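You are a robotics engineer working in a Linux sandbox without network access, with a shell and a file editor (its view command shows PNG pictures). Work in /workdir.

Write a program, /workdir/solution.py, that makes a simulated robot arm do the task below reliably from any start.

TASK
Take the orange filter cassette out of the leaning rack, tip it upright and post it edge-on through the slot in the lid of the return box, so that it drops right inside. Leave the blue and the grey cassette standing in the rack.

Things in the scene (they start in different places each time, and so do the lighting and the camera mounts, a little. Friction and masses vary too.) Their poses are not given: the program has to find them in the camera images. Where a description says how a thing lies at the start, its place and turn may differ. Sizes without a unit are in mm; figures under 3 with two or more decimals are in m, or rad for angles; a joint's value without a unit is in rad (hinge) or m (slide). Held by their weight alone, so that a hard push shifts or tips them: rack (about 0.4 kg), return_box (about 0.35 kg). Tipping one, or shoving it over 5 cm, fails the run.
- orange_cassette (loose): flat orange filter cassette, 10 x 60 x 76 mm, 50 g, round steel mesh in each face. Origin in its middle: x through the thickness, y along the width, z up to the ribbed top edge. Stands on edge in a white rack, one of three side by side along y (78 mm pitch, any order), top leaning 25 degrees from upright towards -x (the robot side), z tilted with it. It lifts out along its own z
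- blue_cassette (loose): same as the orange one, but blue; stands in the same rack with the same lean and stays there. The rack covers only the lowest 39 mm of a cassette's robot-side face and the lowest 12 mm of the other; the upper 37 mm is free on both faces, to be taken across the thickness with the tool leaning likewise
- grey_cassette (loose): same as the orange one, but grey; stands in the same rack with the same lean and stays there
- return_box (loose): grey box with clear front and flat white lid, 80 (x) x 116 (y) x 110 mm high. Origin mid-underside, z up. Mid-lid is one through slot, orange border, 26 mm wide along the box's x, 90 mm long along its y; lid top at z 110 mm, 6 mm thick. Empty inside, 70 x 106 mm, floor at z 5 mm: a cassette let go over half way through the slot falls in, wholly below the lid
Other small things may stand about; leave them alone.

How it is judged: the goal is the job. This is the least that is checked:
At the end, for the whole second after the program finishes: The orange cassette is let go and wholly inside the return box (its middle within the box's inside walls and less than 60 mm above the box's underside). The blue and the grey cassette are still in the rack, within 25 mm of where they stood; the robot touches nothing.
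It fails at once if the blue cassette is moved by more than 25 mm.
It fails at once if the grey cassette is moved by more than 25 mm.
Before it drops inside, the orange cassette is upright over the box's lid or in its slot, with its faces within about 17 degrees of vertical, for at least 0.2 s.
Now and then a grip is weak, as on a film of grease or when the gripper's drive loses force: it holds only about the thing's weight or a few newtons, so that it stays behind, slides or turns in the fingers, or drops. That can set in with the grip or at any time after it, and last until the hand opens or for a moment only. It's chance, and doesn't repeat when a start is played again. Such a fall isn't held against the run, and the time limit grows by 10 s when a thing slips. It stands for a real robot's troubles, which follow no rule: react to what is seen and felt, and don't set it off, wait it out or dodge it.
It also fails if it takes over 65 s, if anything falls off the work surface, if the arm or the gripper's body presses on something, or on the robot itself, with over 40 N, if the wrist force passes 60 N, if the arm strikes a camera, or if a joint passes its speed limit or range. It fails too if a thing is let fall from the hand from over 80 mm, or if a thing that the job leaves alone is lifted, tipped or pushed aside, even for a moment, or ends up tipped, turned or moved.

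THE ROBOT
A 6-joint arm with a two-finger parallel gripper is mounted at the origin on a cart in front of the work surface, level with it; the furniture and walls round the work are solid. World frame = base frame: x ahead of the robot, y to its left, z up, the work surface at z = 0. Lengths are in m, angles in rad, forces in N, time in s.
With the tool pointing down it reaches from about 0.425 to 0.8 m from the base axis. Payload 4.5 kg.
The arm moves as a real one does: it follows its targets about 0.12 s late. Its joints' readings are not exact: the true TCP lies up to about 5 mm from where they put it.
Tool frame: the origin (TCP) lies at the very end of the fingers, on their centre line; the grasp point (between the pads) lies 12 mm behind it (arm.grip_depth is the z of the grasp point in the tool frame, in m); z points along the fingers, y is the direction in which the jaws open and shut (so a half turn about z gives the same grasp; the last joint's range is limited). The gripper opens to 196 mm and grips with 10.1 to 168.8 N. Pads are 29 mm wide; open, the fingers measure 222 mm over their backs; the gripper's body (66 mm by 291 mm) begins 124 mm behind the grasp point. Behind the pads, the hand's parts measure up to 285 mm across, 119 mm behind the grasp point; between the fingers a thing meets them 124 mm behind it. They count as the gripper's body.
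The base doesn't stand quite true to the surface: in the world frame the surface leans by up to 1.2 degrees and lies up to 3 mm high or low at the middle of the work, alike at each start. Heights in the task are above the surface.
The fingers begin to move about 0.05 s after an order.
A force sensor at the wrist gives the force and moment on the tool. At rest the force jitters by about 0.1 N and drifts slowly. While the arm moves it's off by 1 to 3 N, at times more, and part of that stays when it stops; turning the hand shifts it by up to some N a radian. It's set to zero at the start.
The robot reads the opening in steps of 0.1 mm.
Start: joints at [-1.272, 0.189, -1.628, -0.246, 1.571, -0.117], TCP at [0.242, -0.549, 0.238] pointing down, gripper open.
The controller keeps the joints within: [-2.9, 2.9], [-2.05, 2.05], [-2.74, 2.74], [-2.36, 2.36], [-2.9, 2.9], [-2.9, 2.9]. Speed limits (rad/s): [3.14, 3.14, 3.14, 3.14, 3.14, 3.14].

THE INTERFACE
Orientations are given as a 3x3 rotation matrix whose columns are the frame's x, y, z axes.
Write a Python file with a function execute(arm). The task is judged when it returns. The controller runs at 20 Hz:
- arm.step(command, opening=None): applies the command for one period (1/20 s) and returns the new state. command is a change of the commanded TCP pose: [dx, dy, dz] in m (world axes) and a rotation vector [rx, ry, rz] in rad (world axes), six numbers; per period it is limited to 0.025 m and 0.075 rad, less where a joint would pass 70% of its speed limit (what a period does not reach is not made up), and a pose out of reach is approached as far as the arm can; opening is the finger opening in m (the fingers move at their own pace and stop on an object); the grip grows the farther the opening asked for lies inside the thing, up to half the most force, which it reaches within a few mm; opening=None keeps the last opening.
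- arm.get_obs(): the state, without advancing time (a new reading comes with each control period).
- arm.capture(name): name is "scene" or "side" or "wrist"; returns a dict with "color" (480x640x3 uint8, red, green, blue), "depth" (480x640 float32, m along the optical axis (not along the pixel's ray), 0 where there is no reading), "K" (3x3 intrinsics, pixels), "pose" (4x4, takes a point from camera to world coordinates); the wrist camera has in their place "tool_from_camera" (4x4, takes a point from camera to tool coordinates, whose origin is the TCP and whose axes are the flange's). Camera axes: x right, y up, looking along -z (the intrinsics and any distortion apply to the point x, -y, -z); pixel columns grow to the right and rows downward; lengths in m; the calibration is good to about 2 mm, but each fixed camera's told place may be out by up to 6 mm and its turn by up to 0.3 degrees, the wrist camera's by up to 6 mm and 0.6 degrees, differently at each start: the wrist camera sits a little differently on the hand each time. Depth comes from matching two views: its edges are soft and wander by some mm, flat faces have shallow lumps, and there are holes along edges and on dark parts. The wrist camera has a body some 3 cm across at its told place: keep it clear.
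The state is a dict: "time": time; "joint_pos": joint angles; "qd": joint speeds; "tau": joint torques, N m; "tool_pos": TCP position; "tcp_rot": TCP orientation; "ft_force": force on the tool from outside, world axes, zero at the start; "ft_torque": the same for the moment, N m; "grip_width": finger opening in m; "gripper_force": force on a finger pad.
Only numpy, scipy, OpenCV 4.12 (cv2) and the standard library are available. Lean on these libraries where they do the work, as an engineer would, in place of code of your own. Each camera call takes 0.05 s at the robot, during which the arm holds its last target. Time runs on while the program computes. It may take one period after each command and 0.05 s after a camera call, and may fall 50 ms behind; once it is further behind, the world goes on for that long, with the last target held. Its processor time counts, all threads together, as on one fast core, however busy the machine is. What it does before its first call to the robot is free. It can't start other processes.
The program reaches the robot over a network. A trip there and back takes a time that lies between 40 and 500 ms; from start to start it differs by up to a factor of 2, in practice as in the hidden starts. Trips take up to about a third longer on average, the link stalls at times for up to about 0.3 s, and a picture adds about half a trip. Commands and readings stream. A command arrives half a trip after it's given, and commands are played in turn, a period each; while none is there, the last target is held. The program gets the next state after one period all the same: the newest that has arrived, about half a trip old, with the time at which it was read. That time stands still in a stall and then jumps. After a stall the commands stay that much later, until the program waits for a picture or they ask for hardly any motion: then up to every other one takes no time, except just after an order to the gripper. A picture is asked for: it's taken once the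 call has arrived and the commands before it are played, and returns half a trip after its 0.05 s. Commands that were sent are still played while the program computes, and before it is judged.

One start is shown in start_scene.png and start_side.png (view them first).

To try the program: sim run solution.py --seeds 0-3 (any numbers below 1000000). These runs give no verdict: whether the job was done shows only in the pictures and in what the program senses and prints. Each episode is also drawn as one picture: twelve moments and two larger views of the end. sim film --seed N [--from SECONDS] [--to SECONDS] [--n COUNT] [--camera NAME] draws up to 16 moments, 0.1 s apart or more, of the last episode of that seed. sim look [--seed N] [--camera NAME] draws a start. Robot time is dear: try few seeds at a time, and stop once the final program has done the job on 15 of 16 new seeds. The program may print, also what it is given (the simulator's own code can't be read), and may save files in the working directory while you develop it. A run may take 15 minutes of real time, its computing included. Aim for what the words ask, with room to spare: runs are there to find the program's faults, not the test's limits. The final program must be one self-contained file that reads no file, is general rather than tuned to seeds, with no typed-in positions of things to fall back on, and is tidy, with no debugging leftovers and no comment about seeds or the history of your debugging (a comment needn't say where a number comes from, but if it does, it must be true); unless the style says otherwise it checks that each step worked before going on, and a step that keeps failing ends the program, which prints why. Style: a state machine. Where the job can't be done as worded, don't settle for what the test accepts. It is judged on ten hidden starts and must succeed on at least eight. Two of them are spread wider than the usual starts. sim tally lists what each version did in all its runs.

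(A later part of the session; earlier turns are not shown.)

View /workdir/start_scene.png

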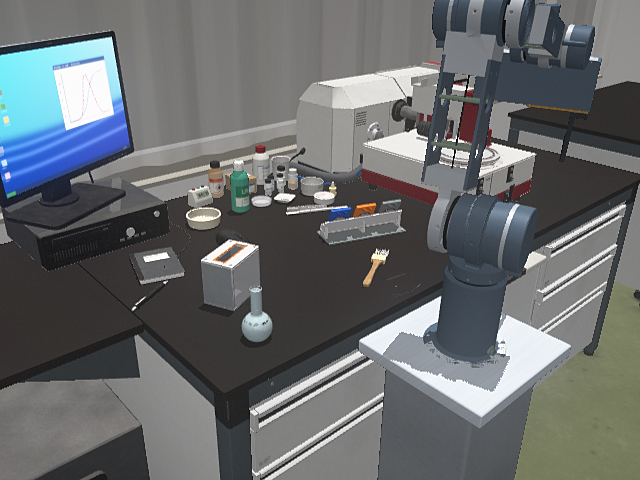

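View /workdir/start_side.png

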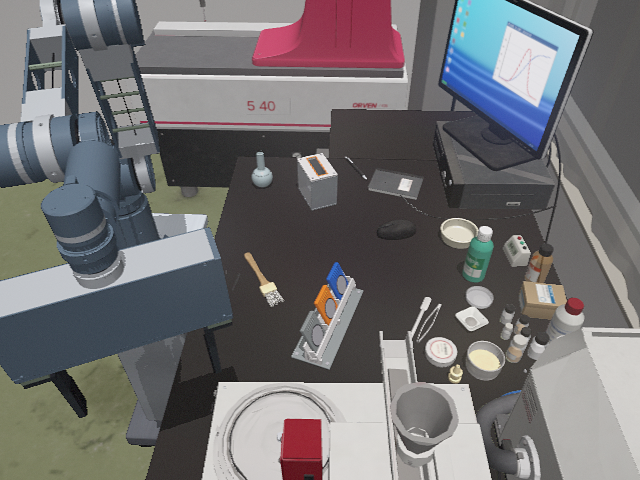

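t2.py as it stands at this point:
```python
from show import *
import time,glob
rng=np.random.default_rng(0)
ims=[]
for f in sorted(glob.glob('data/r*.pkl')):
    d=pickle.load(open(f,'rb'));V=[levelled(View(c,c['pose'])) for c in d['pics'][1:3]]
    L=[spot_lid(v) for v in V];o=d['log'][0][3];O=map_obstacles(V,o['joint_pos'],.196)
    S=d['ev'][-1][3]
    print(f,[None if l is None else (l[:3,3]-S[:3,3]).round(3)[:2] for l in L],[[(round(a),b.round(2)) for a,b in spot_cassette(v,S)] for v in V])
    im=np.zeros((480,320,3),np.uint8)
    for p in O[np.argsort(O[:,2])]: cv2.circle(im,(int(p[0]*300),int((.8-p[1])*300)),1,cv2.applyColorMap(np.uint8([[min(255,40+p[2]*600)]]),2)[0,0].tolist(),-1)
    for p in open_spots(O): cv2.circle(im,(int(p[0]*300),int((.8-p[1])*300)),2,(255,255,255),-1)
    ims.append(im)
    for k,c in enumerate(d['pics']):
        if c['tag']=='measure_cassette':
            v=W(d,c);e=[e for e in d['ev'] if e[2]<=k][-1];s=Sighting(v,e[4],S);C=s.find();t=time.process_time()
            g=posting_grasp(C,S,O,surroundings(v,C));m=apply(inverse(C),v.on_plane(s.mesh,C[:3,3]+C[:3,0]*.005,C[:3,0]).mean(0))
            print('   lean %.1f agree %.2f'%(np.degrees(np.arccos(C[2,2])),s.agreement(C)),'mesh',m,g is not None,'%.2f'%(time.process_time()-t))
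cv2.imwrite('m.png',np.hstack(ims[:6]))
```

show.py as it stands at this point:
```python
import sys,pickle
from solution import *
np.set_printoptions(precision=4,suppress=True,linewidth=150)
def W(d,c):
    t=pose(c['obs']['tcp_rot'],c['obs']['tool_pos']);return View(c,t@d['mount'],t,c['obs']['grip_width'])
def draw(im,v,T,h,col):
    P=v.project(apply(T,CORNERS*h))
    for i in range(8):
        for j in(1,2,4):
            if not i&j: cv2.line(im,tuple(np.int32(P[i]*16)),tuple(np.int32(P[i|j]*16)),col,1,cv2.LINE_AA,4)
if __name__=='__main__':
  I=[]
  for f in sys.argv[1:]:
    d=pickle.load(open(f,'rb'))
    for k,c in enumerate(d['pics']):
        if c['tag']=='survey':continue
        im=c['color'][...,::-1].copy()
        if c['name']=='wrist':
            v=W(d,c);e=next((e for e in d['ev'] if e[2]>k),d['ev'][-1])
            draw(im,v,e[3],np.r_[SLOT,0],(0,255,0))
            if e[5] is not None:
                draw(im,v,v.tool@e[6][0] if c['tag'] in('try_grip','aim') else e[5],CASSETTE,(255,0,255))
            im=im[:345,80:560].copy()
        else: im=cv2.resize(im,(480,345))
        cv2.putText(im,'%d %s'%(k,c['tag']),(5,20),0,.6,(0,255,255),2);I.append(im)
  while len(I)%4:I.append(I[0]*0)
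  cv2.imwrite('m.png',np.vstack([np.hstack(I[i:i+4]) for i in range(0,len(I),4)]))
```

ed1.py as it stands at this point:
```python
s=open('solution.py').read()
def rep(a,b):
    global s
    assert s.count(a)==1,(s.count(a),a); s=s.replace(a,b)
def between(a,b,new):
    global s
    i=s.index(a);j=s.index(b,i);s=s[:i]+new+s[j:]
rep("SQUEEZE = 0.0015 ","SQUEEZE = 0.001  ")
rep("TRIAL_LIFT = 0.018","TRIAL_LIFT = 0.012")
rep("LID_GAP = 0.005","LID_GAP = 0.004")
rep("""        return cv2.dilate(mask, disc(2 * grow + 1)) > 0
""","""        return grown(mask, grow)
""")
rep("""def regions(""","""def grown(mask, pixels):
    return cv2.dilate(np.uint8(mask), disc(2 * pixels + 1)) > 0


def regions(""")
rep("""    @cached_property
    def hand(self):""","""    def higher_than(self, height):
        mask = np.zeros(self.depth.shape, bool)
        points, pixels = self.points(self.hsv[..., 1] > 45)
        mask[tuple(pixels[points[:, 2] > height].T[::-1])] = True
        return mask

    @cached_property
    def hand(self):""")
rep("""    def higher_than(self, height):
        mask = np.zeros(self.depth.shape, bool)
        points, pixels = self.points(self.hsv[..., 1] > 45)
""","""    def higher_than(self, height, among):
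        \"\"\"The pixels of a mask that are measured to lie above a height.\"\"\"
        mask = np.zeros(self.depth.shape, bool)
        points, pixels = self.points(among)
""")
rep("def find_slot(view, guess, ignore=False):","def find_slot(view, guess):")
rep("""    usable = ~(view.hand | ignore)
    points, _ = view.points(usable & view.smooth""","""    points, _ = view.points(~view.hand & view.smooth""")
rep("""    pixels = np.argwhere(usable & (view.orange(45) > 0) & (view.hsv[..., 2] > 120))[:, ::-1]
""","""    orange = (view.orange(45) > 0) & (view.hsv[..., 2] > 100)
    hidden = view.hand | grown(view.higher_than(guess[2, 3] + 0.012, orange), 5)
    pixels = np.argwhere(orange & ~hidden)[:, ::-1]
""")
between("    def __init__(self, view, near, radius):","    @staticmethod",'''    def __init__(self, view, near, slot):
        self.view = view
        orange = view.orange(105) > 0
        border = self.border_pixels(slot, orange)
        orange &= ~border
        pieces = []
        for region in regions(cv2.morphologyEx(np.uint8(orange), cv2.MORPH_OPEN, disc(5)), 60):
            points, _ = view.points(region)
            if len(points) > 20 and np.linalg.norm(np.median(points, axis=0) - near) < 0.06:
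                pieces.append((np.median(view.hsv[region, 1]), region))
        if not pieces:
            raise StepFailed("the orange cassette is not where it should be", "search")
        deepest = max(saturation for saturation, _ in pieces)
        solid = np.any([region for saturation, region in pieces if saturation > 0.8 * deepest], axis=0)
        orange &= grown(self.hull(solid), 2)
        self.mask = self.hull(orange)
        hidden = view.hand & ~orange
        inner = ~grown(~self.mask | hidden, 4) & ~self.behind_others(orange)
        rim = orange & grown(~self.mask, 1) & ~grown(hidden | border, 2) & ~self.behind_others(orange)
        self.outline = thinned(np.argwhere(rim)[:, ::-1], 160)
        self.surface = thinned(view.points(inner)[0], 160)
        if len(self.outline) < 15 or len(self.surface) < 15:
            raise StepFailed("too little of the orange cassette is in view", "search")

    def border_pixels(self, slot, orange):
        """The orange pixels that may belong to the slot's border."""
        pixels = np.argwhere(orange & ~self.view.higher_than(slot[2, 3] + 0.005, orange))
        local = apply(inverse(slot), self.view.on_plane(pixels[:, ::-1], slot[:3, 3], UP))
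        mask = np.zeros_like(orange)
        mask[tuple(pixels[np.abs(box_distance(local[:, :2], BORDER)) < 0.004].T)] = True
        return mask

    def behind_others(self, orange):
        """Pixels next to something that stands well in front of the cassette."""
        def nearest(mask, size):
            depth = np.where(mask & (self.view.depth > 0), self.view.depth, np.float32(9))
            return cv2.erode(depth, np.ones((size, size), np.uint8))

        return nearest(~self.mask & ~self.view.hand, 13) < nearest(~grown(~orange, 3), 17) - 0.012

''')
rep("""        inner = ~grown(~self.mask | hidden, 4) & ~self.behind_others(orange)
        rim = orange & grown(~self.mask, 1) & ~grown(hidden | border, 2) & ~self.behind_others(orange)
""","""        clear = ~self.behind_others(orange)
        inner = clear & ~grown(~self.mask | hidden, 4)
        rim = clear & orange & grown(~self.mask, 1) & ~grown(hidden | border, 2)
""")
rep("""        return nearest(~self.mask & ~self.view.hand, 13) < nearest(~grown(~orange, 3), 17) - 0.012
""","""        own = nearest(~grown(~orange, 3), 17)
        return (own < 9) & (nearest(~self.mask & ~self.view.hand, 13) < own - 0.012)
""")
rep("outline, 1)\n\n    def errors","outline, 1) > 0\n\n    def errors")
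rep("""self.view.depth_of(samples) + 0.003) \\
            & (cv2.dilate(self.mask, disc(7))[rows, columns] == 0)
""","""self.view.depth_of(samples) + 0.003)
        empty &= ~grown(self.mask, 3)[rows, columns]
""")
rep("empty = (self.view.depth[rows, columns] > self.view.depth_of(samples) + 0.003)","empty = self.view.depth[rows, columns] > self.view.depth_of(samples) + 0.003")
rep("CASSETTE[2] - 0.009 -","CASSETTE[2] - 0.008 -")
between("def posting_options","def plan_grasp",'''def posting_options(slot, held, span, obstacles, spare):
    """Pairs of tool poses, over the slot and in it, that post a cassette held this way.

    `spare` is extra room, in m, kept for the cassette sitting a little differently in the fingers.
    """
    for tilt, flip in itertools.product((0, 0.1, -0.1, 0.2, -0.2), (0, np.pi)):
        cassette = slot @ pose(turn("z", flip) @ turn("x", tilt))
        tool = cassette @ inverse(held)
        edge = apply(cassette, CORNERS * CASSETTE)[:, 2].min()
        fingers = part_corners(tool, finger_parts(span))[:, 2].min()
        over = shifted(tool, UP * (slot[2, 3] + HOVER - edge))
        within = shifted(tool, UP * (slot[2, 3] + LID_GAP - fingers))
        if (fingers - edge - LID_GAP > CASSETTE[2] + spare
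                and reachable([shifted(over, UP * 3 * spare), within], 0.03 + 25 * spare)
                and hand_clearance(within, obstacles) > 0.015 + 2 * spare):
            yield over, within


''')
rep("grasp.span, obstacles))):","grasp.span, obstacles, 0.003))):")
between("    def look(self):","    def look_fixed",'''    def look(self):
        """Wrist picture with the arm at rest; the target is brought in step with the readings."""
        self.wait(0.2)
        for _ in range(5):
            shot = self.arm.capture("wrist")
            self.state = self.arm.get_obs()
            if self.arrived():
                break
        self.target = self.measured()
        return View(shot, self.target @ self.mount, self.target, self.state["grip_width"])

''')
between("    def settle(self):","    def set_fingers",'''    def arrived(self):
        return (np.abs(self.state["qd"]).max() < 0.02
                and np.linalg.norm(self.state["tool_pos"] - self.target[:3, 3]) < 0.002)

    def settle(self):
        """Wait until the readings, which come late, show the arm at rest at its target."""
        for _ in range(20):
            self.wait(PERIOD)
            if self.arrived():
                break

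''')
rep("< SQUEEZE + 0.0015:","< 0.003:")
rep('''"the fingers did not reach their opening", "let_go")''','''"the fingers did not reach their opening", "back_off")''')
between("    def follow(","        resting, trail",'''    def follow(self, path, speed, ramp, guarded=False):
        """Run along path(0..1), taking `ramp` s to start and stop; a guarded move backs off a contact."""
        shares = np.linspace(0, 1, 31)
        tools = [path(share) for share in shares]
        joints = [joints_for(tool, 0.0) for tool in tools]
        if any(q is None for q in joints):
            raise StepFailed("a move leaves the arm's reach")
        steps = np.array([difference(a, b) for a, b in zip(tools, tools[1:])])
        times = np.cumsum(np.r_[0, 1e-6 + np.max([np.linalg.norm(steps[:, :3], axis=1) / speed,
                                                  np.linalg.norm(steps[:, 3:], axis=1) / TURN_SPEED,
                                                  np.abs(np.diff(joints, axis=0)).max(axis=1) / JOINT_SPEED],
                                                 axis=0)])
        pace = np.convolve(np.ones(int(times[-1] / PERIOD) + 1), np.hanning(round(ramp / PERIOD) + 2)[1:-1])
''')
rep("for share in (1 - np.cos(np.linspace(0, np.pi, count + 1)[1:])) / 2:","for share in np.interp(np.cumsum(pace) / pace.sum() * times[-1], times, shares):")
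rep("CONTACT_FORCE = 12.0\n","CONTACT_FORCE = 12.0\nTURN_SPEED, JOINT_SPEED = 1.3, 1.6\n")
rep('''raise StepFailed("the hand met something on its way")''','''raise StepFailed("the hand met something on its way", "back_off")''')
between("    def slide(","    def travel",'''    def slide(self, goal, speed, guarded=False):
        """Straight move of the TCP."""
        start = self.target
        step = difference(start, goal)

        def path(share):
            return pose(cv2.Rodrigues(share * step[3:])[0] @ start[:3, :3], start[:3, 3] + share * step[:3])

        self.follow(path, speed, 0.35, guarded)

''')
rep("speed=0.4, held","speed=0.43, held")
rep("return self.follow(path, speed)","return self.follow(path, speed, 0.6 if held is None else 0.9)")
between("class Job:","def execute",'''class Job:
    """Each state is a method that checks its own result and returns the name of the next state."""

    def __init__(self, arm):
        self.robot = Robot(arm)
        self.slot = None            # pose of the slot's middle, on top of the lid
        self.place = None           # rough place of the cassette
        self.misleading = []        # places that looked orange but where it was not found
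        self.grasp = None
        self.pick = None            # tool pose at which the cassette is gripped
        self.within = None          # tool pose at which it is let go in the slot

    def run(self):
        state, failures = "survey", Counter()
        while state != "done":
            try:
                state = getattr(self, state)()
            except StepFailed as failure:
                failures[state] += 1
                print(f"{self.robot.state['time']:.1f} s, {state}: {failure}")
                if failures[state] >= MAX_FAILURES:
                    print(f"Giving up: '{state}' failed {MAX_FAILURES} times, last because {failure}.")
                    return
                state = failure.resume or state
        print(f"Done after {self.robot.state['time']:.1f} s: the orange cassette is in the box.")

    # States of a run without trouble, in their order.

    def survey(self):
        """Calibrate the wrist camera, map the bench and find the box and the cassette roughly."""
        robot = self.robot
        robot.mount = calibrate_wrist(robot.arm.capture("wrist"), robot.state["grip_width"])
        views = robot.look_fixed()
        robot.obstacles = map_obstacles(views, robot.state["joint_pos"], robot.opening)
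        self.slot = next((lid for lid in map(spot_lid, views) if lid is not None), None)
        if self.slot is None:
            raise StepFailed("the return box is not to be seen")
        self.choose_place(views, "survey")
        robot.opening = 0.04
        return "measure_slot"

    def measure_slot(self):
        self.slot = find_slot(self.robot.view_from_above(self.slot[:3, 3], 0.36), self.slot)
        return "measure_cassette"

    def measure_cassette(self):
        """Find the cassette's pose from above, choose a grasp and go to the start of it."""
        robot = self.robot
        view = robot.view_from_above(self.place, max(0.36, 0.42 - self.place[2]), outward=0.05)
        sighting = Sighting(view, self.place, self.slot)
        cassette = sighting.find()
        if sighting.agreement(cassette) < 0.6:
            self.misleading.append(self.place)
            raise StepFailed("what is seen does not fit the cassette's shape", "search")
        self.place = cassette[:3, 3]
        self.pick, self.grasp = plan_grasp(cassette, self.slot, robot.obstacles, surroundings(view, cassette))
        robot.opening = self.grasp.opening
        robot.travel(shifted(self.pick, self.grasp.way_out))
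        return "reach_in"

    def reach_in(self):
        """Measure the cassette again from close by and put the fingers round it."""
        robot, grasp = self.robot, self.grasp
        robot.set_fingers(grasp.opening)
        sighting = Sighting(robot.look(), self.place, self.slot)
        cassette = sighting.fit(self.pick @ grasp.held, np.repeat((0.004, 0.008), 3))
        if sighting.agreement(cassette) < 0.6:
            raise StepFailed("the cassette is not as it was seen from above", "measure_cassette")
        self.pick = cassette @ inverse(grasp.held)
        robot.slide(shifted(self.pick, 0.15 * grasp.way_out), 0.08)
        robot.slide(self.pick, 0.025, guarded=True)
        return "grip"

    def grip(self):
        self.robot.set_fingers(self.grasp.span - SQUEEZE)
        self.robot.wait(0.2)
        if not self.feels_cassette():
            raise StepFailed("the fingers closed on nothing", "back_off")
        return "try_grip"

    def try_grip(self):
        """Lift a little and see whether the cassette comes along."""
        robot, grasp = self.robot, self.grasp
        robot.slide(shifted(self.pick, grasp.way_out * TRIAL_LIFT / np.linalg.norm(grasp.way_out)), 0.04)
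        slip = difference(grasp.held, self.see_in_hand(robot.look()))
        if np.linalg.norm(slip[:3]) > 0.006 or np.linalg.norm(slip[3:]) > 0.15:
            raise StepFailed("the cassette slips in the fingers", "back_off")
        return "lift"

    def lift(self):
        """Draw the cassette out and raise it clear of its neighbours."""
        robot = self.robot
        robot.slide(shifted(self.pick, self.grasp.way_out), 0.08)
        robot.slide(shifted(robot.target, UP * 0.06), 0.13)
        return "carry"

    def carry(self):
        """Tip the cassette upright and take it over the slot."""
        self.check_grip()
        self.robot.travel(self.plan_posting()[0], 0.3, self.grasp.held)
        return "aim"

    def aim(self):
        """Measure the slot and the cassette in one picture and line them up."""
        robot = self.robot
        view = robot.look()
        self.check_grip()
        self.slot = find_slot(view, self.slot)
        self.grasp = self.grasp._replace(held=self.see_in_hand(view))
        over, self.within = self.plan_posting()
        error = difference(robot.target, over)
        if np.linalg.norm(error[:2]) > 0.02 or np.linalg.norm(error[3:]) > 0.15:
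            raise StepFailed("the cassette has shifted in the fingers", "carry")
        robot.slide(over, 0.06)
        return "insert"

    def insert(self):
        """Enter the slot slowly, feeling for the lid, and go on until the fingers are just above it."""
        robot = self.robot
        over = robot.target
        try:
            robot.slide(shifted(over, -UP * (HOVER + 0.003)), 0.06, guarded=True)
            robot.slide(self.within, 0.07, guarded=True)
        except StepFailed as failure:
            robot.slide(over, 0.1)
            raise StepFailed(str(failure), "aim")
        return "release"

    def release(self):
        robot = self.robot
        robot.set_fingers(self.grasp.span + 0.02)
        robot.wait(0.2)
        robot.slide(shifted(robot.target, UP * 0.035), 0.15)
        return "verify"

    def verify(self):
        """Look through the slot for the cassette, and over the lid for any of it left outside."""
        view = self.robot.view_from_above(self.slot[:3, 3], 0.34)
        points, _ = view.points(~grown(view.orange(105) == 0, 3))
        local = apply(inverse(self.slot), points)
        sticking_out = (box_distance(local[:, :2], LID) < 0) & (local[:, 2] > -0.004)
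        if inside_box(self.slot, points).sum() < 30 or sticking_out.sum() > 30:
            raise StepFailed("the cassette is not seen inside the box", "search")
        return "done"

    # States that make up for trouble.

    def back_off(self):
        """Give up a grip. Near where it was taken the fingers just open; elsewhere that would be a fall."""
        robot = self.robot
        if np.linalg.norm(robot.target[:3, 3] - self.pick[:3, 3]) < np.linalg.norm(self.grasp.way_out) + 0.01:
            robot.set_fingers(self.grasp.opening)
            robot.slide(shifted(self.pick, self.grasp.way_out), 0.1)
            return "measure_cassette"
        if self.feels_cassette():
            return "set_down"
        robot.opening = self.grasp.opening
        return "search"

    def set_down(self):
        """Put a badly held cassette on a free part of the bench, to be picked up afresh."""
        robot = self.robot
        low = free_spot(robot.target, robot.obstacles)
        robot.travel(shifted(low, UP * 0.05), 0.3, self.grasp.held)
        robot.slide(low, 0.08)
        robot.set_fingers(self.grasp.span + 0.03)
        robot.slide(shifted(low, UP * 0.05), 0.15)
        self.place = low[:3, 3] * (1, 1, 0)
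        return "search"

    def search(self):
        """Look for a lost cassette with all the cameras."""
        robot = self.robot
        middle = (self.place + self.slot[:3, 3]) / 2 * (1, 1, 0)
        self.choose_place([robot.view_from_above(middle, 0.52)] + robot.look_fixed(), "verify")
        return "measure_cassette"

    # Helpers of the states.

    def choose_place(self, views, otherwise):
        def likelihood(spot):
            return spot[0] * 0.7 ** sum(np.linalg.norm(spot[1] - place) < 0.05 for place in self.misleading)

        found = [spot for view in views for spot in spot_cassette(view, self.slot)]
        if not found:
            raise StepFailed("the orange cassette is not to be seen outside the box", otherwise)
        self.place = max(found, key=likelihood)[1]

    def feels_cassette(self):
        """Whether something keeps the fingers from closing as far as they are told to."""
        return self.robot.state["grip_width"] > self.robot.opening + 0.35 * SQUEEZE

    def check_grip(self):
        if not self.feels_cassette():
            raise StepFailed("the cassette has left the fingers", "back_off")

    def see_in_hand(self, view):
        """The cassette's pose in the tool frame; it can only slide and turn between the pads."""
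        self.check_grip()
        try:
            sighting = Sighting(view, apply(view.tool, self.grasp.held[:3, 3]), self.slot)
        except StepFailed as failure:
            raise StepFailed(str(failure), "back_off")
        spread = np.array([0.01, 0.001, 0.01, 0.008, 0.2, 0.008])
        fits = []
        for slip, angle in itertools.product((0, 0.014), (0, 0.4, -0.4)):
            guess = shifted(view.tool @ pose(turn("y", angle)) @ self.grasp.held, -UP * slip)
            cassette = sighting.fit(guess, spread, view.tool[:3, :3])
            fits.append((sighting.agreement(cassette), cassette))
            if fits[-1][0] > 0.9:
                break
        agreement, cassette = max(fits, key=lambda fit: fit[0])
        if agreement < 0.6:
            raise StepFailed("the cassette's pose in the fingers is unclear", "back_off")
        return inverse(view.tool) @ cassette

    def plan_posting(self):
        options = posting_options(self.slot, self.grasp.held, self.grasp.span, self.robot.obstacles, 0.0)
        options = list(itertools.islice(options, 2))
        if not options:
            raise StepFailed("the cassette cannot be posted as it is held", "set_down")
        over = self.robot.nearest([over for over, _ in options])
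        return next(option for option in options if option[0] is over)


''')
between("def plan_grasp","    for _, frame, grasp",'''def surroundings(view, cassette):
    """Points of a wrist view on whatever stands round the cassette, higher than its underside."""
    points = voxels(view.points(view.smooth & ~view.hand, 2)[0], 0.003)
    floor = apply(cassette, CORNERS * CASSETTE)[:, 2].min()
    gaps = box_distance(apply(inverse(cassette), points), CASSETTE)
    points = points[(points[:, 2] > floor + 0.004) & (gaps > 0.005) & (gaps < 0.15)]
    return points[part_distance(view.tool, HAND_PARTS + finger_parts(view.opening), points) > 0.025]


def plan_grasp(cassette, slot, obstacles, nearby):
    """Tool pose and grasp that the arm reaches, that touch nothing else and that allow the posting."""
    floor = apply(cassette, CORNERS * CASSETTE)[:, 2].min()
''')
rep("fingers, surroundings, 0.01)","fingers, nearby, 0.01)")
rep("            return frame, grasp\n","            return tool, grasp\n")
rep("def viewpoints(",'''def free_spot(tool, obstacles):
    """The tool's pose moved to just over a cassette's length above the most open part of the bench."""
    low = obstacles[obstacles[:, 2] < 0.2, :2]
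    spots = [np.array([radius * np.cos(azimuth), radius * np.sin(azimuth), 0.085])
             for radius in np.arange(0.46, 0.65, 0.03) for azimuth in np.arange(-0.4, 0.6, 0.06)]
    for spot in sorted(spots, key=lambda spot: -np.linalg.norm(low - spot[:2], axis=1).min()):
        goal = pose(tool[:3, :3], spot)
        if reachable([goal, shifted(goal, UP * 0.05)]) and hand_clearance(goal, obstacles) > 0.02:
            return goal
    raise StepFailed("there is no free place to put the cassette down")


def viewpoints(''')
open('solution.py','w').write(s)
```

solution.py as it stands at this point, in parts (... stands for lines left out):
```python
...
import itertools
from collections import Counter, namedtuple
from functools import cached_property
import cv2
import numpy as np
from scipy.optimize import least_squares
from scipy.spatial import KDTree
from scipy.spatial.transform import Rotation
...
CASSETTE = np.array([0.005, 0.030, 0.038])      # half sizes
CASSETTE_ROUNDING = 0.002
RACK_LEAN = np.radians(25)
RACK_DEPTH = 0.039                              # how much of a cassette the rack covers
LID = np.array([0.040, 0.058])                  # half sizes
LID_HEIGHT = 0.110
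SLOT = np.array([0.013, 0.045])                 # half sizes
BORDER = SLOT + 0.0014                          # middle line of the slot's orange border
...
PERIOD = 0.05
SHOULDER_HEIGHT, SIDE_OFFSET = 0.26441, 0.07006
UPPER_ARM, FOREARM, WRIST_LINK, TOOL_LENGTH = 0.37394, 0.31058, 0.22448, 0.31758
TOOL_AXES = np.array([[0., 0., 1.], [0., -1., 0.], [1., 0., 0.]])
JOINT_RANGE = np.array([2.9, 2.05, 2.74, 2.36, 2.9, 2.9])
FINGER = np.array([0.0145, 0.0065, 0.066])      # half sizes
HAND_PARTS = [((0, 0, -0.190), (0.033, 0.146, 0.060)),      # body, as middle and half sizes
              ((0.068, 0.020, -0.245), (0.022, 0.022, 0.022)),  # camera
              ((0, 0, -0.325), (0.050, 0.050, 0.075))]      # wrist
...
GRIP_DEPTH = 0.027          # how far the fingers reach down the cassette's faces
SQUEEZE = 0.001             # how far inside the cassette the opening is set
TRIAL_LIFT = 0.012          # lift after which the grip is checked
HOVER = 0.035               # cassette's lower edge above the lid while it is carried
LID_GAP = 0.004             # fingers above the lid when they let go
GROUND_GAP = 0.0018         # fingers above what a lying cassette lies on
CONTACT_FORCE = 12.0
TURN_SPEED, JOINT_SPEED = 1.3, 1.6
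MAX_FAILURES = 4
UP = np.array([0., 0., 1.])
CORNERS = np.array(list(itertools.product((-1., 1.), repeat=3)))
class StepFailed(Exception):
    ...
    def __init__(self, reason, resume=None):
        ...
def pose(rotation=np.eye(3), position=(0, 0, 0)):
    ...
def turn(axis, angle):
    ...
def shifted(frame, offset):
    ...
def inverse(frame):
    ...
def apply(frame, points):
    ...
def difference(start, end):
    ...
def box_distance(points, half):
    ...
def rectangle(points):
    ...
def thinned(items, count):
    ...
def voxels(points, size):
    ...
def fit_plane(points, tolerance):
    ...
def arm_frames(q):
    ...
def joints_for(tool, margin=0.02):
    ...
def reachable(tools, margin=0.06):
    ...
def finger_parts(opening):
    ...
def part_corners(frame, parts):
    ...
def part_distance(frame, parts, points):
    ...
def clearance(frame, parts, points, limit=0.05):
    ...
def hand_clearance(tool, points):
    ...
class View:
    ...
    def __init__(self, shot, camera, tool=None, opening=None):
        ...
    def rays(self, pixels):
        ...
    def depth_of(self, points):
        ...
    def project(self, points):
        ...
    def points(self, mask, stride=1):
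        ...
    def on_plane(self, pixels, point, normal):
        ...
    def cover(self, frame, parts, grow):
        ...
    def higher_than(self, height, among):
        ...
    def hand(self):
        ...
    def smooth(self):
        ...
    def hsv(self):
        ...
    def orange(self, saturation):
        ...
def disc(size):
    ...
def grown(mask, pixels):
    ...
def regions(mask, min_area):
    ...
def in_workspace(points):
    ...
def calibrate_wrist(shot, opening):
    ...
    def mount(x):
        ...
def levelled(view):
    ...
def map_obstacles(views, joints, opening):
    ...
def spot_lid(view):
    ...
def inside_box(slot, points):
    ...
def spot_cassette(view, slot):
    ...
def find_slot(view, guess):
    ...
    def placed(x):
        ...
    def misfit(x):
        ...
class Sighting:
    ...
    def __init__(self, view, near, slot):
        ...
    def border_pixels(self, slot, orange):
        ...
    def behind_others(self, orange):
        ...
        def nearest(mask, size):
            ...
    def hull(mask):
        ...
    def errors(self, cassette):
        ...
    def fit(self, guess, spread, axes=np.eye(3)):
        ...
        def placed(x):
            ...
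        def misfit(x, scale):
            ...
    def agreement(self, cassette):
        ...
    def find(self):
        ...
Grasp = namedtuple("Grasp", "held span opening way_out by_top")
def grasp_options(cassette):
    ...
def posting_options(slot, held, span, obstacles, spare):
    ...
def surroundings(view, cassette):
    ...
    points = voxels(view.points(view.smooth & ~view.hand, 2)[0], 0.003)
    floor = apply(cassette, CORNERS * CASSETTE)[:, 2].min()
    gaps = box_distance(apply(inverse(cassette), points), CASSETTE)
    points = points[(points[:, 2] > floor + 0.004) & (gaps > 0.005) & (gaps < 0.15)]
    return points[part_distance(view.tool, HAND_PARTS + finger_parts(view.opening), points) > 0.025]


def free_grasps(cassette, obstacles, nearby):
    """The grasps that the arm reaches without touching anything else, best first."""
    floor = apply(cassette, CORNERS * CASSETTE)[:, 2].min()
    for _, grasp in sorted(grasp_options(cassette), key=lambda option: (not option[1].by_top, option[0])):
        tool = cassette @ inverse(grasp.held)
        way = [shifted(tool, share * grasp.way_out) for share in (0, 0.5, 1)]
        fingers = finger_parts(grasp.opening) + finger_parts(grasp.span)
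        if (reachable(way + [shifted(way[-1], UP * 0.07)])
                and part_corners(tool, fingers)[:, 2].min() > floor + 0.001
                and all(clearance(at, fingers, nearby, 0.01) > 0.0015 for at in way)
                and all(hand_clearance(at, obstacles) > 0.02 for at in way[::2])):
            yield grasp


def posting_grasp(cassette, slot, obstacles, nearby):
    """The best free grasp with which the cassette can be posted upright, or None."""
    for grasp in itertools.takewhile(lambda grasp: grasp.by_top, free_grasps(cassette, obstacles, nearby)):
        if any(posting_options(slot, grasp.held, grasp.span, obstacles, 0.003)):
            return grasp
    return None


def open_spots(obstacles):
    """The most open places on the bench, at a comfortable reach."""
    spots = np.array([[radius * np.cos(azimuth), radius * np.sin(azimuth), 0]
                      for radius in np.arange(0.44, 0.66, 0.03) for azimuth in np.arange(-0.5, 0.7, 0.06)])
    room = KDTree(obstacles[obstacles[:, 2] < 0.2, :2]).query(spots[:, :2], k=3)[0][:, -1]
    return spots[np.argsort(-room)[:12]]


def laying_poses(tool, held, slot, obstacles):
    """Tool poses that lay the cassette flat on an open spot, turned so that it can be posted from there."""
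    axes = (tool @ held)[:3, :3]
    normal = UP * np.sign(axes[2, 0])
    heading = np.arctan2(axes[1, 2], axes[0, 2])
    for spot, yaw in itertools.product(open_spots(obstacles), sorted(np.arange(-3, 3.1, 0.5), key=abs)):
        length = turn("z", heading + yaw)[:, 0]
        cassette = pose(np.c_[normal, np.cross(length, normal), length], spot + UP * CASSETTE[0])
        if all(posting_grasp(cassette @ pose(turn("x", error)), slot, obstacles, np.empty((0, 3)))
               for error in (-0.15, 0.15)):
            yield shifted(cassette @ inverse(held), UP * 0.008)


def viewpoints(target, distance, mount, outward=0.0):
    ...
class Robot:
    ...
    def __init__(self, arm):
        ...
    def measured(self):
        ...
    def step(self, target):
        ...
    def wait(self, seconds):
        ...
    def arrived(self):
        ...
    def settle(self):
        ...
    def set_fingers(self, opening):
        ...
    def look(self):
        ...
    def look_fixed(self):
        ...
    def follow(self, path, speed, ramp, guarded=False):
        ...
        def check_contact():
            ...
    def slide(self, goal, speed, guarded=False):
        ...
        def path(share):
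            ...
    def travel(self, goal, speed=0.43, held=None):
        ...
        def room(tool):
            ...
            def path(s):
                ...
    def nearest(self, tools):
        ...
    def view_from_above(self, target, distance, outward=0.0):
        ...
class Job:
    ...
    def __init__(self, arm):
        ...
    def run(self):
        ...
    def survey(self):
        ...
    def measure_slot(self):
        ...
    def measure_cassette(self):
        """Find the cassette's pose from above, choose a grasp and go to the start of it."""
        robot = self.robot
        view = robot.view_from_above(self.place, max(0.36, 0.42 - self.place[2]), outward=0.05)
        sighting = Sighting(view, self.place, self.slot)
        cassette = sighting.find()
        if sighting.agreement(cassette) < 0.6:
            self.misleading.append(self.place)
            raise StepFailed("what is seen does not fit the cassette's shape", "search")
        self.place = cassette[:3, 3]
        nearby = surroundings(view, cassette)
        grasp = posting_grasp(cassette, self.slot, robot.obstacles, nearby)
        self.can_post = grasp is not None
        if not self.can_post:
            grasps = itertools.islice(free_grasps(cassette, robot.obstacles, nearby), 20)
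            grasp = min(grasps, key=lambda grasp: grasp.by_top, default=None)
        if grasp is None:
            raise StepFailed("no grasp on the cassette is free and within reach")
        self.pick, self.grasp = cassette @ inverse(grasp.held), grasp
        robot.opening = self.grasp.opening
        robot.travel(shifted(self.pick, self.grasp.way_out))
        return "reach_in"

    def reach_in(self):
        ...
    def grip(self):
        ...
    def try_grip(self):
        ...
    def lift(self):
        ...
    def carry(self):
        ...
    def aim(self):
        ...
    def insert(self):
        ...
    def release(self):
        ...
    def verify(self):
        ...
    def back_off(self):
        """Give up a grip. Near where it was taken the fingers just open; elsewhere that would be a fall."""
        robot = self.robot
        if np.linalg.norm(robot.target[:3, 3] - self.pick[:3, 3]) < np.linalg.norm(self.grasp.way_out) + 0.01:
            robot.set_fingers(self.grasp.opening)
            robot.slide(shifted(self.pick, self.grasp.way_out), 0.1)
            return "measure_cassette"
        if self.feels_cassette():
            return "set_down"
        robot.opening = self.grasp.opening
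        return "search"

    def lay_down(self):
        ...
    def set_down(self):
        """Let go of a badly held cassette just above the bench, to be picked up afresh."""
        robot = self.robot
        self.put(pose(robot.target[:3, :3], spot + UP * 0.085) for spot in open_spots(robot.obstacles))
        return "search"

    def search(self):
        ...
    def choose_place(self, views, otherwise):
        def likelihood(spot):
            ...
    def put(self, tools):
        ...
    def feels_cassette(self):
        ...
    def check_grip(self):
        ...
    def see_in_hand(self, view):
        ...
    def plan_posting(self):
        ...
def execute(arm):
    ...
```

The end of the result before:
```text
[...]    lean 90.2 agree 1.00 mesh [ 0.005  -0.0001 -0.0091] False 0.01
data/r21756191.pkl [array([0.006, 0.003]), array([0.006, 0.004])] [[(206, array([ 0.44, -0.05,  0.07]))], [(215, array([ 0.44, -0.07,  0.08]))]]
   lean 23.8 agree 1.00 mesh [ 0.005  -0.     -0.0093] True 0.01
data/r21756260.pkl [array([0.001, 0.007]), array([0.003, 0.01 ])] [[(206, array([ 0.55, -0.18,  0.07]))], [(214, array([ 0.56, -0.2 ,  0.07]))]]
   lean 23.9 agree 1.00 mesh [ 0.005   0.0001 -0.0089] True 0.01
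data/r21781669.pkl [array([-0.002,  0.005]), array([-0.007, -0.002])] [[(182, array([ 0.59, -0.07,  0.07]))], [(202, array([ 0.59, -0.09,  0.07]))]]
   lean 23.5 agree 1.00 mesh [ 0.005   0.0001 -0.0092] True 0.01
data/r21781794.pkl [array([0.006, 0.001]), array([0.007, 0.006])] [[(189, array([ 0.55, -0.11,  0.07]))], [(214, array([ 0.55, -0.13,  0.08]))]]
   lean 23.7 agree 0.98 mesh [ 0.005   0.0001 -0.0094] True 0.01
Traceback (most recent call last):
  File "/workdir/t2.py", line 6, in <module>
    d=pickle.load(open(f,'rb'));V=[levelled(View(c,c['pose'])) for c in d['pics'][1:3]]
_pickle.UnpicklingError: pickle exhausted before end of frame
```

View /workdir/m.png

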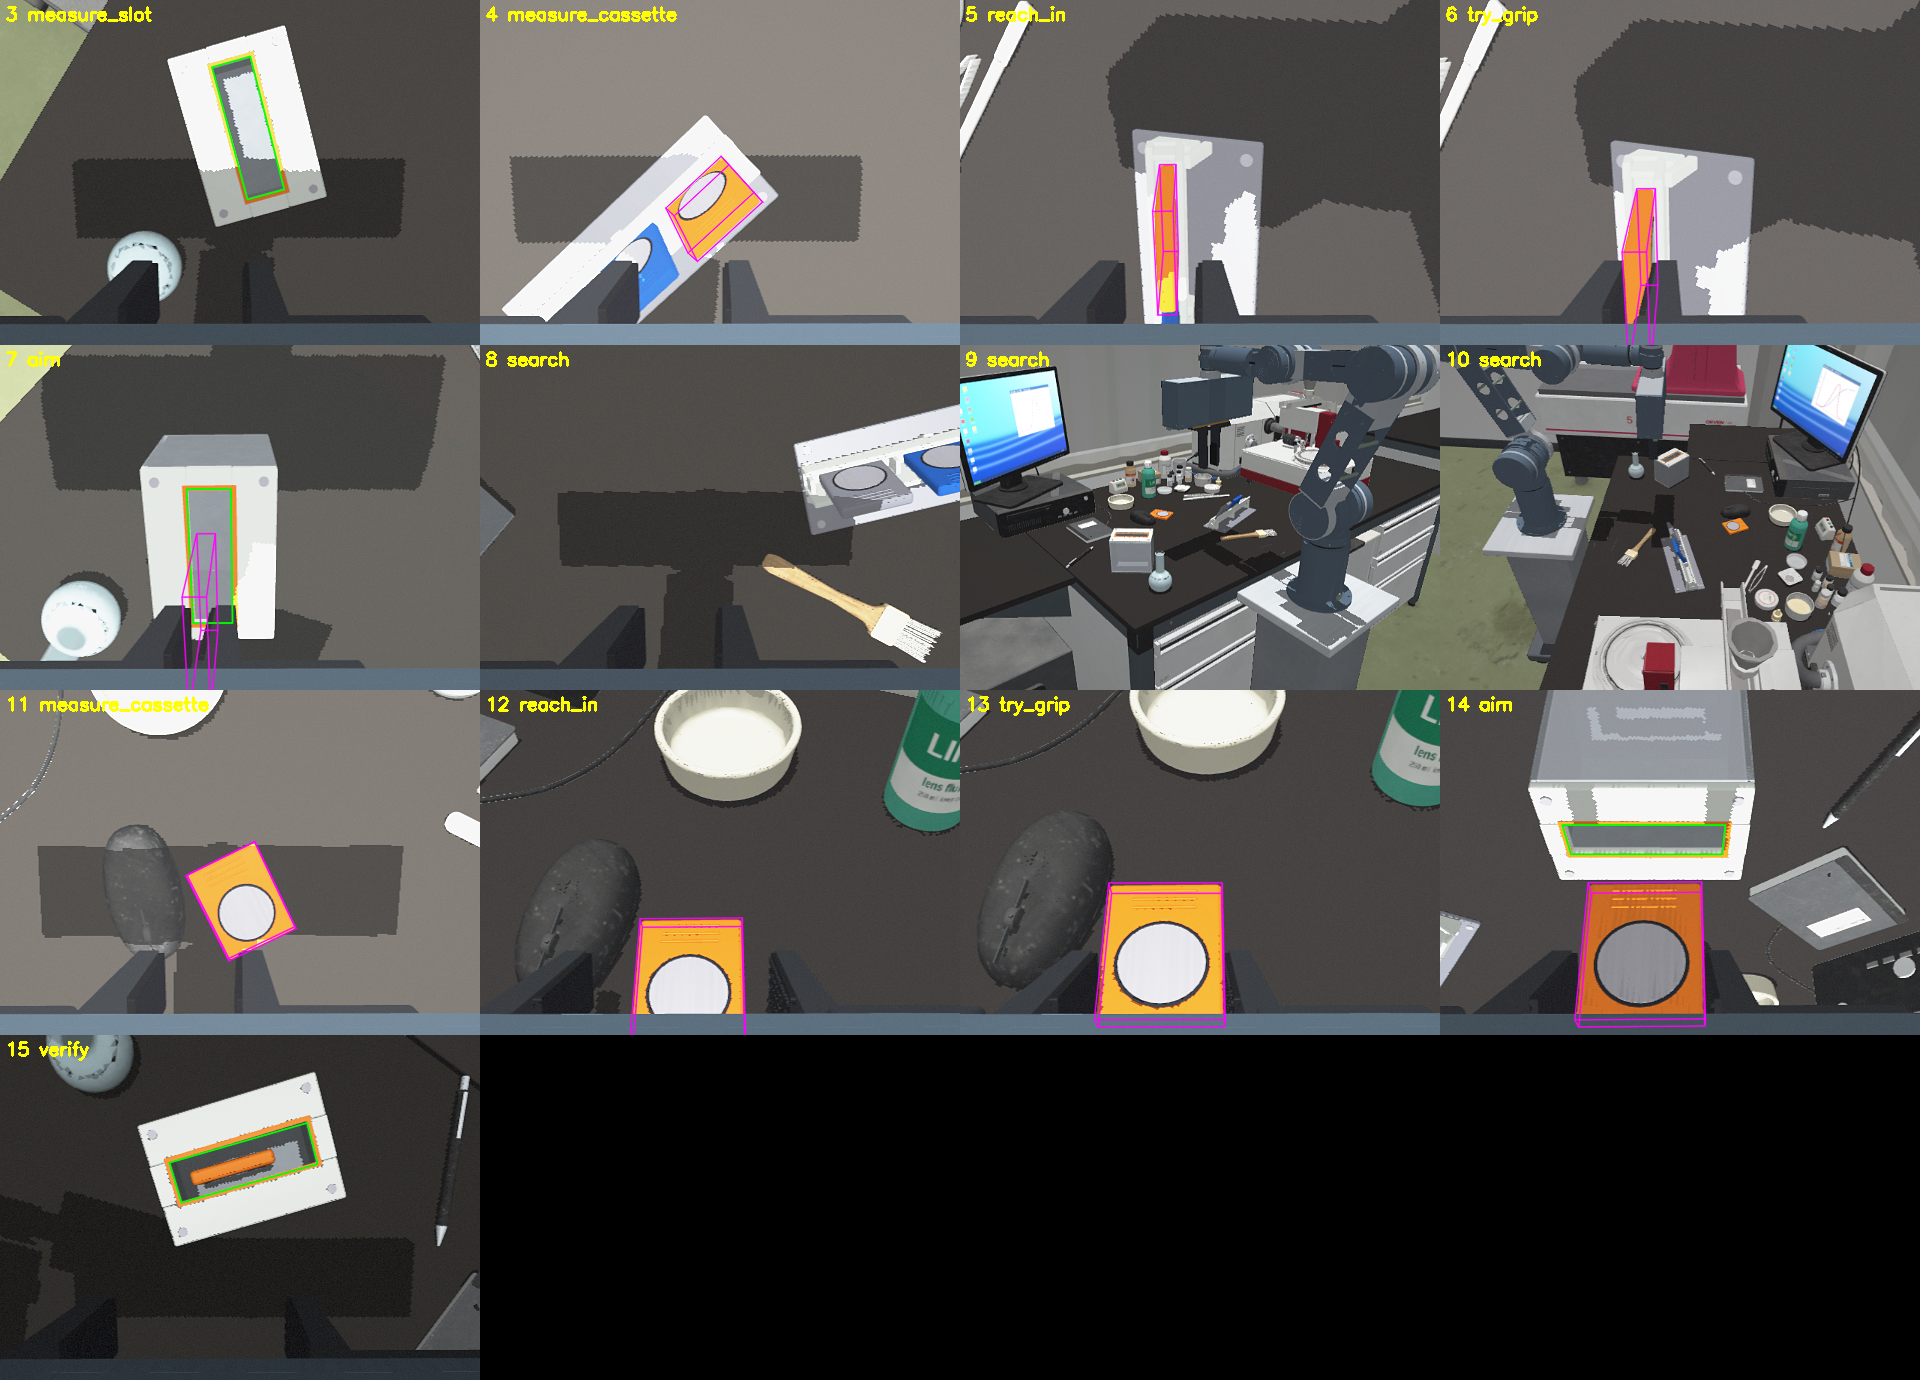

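```bash
cd /workdir; rm data/r21781862.pkl; python3 t2.py >/dev/null
cat > t3.py <<'E'
from show import *
import time,collections
rng=np.random.default_rng(1)
d=pickle.load(open('data/r21781794.pkl','rb'));V=[levelled(View(c,c['pose'])) for c in d['pics'][1:3]]
o=d['log'][0][3];O=map_obstacles(V,o['joint_pos'],.196)
O=O[~((O[:,0]>.4)&(O[:,0]<.66)&(O[:,1]>-.32)&(O[:,1]<.45)&(O[:,2]<.14))]
class Fake:
    def __init__(s): s.T=pose(o['tcp_rot'],o['tool_pos']);s.t=0;s.w=.196;s.mx=np.zeros(3);s.q=joints_for(s.T);s.q3=0
    def get_obs(s): return dict(time=s.t,tcp_rot=s.T[:3,:3],tool_pos=s.T[:3,3],grip_width=s.w,qd=np.zeros(6),ft_force=np.zeros(3))
    def step(s,c,op):
        s.T=pose(cv2.Rodrigues(c[3:])[0]@s.T[:3,:3],s.T[:3,3]+c[:3]);s.t+=.05;s.w=op;q=joints_for(s.T,0)
        s.mx=np.maximum(s.mx,[np.linalg.norm(c[:3])/.025,np.linalg.norm(c[3:])/.075,abs(q-s.q).max()/.11]);s.q=q;s.q3=min(s.q3,q[2]);return s.get_obs()
    def capture(s,n): return d['pics'][0]
def pts(T,h): 
    p=rng.uniform(-1,1,(500,3));k=rng.integers(0,3,500);p[np.arange(500),k]=np.sign(p[np.arange(500),k]);return apply(T,p*h)
res=collections.Counter();mx=np.zeros(3);rolls=[];ts=[]
for i in range(int(sys.argv[1])):
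    rp=np.array([rng.uniform(.42,.68),rng.uniform(-.27,-.05),0]);ry=rng.uniform(-.8,.8);k=rng.integers(-1,2)
    bp=np.array([rng.uniform(.34,.62),rng.uniform(.14,.4),.11]);S=pose(turn('z',rng.uniform(-1.2,1.2)),bp)
    R=pose(turn('z',ry),rp);row=R@pose(turn('y',-RACK_LEAN),(0,0,.054));C=row@pose(position=(0,.078*k,0))
    if np.linalg.norm((C[:3,3]-bp)[:2])<.17 or np.hypot(*C[:2,3])<.42 or np.hypot(*bp[:2])<.4: continue
    ob=np.concatenate([O,pts(row,(.005,.108,.038)),pts(shifted(S,-UP*.055),(.04,.058,.055))])
    a=Fake();j=Job(a);r=j.robot;r.mount=d['mount'];r.obstacles=ob;r.opening=.04;j.slot=S;st='slot'
    try:
        r.view_from_above(bp,.36);st='cas';r.view_from_above(C[:3,3],.36,.05);st='plan'
        g=posting_grasp(C,S,ob,np.empty((0,3)))
        if g is None: raise StepFailed('none')
        j.grasp=g;j.pick=C@inverse(g.held);r.opening=g.opening;st='appr';r.travel(shifted(j.pick,g.way_out));r.slide(j.pick,.08);r.opening=.009;j.can_post=True;j.check_grip=lambda:0
        st='lift';j.lift();st='carry';j.carry();st='ins';r.slide(j.plan_posting()[1],.07);r.opening=.03;r.slide(shifted(r.target,UP*.035),.15);st='ver';r.view_from_above(bp,.34)
        res['ok']+=1;rolls.append(np.degrees(np.arccos(-g.held[2,2])));ts.append(a.t)
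    except StepFailed as e: res[st]+=1;print(st,e,C[:2,3],round(ry,2),bp[:2],round(np.arctan2(S[1,0],S[0,0]),2))
    mx=np.maximum(mx,a.mx)
print(res,mx,np.percentile(rolls,[0,50,90,100]),np.percentile(ts,[0,50,100]))
E
python3 t3.py 300
```

View /workdir/m.png

```text
plan none [ 0.4806 -0.3033] 0.72 [0.474  0.2592] 0.06
plan none [ 0.5895 -0.3138] 0.74 [0.438  0.3077] -0.23
plan none [ 0.5356 -0.3143] 0.72 [0.5725 0.2365] 0.85
Counter({'ok': 292, 'plan': 3}) [0.8773 0.8757 0.721 ] [15. 15. 15. 40.] [12.6  14.65 17.  ]
```

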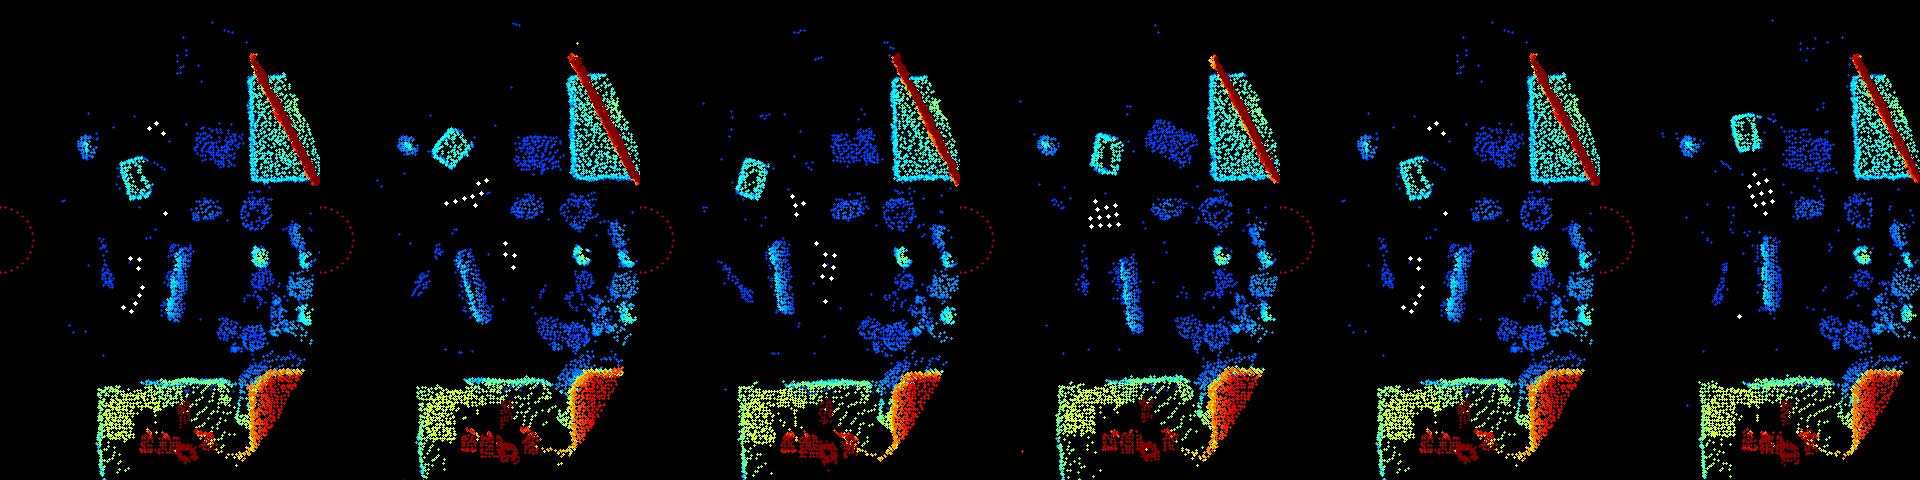

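```bash
cd /workdir; cat > ed3.py <<'E'
exec(open('ed1.py').read().split('rep("SQUEEZE')[0])
between("def open_spots","    room = KDTree",'''def open_spots(slot, obstacles):
    """The most open places on the bench, at a comfortable reach and on the rack's side of the box."""
    azimuths = np.arctan2(slot[1, 3], slot[0, 3]) - np.arange(0.15, 1.0, 0.06)
    spots = np.array([[radius * np.cos(azimuth), radius * np.sin(azimuth), 0]
                      for radius in np.arange(0.44, 0.66, 0.03) for azimuth in azimuths])
''')
rep("""    for spot, yaw in itertools.product(open_spots(obstacles), sorted(np.arange(-3, 3.1, 0.5), key=abs)):
""","""    yaws = sorted(np.arange(-3, 3.1, 0.5), key=abs)
    for spot, yaw in itertools.product(open_spots(slot, obstacles), yaws):
""")
rep("""        self.put(pose(robot.target[:3, :3], spot + UP * 0.085) for spot in open_spots(robot.obstacles))
""","""        spots = open_spots(self.slot, robot.obstacles)
        self.put(pose(robot.target[:3, :3], spot + UP * 0.085) for spot in spots)
""")
rep("all(hand_clearance(at, obstacles) > 0.02 for at in way[::2])","all(hand_clearance(at, obstacles) > room for at in way[::2])")
rep("def free_grasps(cassette, obstacles, nearby):","def free_grasps(cassette, obstacles, nearby, room):")
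between("def posting_grasp","def open_spots",'''def posting_grasp(cassette, slot, obstacles, nearby, room=0.02):
    """The best free grasp with which the cassette can be posted upright, or None."""
    for grasp in free_grasps(cassette, obstacles, nearby, room):
        if not grasp.by_top:
            break
        if any(posting_options(slot, grasp.held, grasp.span, obstacles, 0.003)):
            return grasp
    return None


def choose_grasp(cassette, slot, obstacles, nearby):
    """A grasp and whether it allows posting; if none does, one with which to move the cassette first."""
    for room in (0.02, 0.008):
        grasp = posting_grasp(cassette, slot, obstacles, nearby, room)
        if grasp is not None:
            return grasp, True
        grasps = itertools.islice(free_grasps(cassette, obstacles, nearby, room), 20)
        grasp = min(grasps, key=lambda grasp: grasp.by_top, default=None)
        if grasp is not None:
            return grasp, False
    raise StepFailed("no grasp on the cassette is free and within reach")


''')
between("        nearby = surroundings(view","        robot.opening = self.grasp.opening\n        robot.travel",'''        nearby = surroundings(view, cassette)
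        self.grasp, self.can_post = choose_grasp(cassette, self.slot, robot.obstacles, nearby)
        self.pick = cassette @ inverse(self.grasp.held)
''')
open('solution.py','w').write(s)
E
python3 ed3.py; sed -i 's/g=posting_grasp(C,S,ob,np.empty((0,3)))/g,ok=choose_grasp(C,S,ob,np.empty((0,3)))/; s/if g is None: raise/if not ok: raise/' t3.py; python3 t3.py 300
(cat solution.py devtail.py drop.py; echo "DROP0,DROPN=25,1") > dev.py; sim run dev.py --seeds 5;  (cat solution.py devtail.py drop.py; echo "DROP0,DROPN=1,40") > dev.py; sim run dev.py --seeds 7-9
```

```text
Counter({'ok': 295}) [0.8773 0.8757 0.721 ] [ 0. 15. 15. 40.] [12.6  14.65 17.  ]
seed 5: ran (55.33 s, 1.94 s of it while the program computed)
  peaks (forces smoothed over 0.04 s; joint_speed as a share of its limit): {'wrist_N': 3.12, 'joint_speed': 0.35}
  printed:
    drop at step 25 [0.6065 0.0012 0.1731]
    18.2 s, aim: the cassette has left the fingers
    29.9 s, lay_down: there is no free place to put the cassette down
    40.5 s, measure_cassette: the orange cassette is not where it should be
    45.0 s, measure_cassette: the orange cassette is not where it should be
    49.4 s, measure_cassette: the orange cassette is not where it should be
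    53.8 s, measure_cassette: the orange cassette is not where it should be
    Giving up: 'measure_cassette' failed 4 times, last because the orange cassette is not where it should be.
    survey@0.0 measure_slot@0.0 measure_cassette@4.7 reach_in@8.9 grip@11.5 try_grip@12.2 lift@13.6 carry@15.2 aim@17.4 back_off@18.2 search@18.2 measure_cassette@19.9 reach_in@23.9 grip@26.3 try_grip@27.1 lift@28.5 lay_down@29.9 set_down@29.9 search@36.0 measure_cassette@37.8 search@40.5 measure_cassette@42.2 search@45.0 measure_cassette@46.6 search@49.4 measure_cassette@51.0
    /workdir/data/r18379_425.pkl roll 90 cas [ 0.4493 -0.0221  0.0074] slot [0.57   0.1739 0.111 ] mount [-4.0963 -2.2059 -0.7789]
seed 5 drawn, picture: /workdir/pics/film_12_5.png
1 run
seed 7: ran (55.59 s, 0.37 s of it while the program computed)
  peaks (forces smoothed over 0.04 s; joint_speed as a share of its limit): {'wrist_N': 3.1, 'joint_speed': 0.47}
  printed:
    drop at step 22 [ 0.6025 -0.0965  0.1766]
    18.9 s, aim: the cassette has left the fingers
    Done after 54.2 s: the orange cassette is in the box.
    survey@0.0 measure_slot@0.0 measure_cassette@4.7 reach_in@9.2 grip@11.6 try_grip@12.3 lift@13.6 carry@15.1 aim@18.3 back_off@18.9 search@18.9 measure_cassette@20.8 reach_in@25.5 grip@27.6 try_grip@28.3 lift@29.6 lay_down@31.0 measure_cassette@35.1 reach_in@38.3 grip@40.5 try_grip@41.2 lift@42.5 carry@43.9 aim@47.5 insert@48.6 release@51.1 verify@52.3
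    /workdir/data/r18433_84.pkl roll 45 cas [0.4689 0.0394 0.0033] slot [0.3891 0.3336 0.1106] mount [1.2301 0.5754 2.5684]
seed 8: ran (45.14 s, 0.47 s of it while the program computed)
  peaks (forces smoothed over 0.04 s; joint_speed as a share of its limit): {'wrist_N': 3.48, 'joint_speed': 0.42}
  printed:
    drop at step 40 [0.5234 0.2034 0.1903]
    17.6 s, aim: the cassette has left the fingers
    21.8 s, measure_cassette: what is seen does not fit the cassette's shape
    27.5 s, reach_in: the cassette is not as it was seen from above
    Done after 43.6 s: the orange cassette is in the box.
    survey@0.0 measure_slot@0.0 measure_cassette@4.5 reach_in@8.4 grip@10.8 try_grip@11.5 lift@12.8 carry@14.4 aim@17.0 back_off@17.6 search@17.6 measure_cassette@19.3 search@21.8 measure_cassette@23.4 reach_in@26.9 measure_cassette@27.5 reach_in@30.2 grip@32.6 try_grip@33.3 lift@34.5 carry@36.1 aim@37.3 insert@38.4 release@41.0 verify@42.2
    /workdir/data/r18428_937.pkl roll 15 cas [0.5435 0.1776 0.0376] slot [0.4925 0.2652 0.1099] mount [2.135  0.6881 2.2581]
seed 9: stopped at 65.00 s: out of time (65.0 s, 0.7 s of it while the program computed)
  peaks (forces smoothed over 0.04 s; joint_speed as a share of its limit): {'wrist_N': 3.03, 'joint_speed': 0.44}
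  printed:
    drop at step 15 [0.4731 0.056  0.1798]
    17.4 s, aim: the cassette has left the fingers
    27.6 s, grip: the fingers closed on nothing
    31.3 s, measure_cassette: what is seen does not fit the cassette's shape
    41.5 s, grip: the fingers closed on nothing
    50.8 s, grip: the fingers closed on nothing
    53.8 s, measure_cassette: what is seen does not fit the cassette's shape
    58.6 s, measure_cassette: what is seen does not fit the cassette's shape
seed 7 drawn, picture: /workdir/pics/film_15_7.png
seed 8 drawn, picture: /workdir/pics/film_15_8.png
seed 9 drawn, picture: /workdir/pics/film_15_9.png
3 run
```

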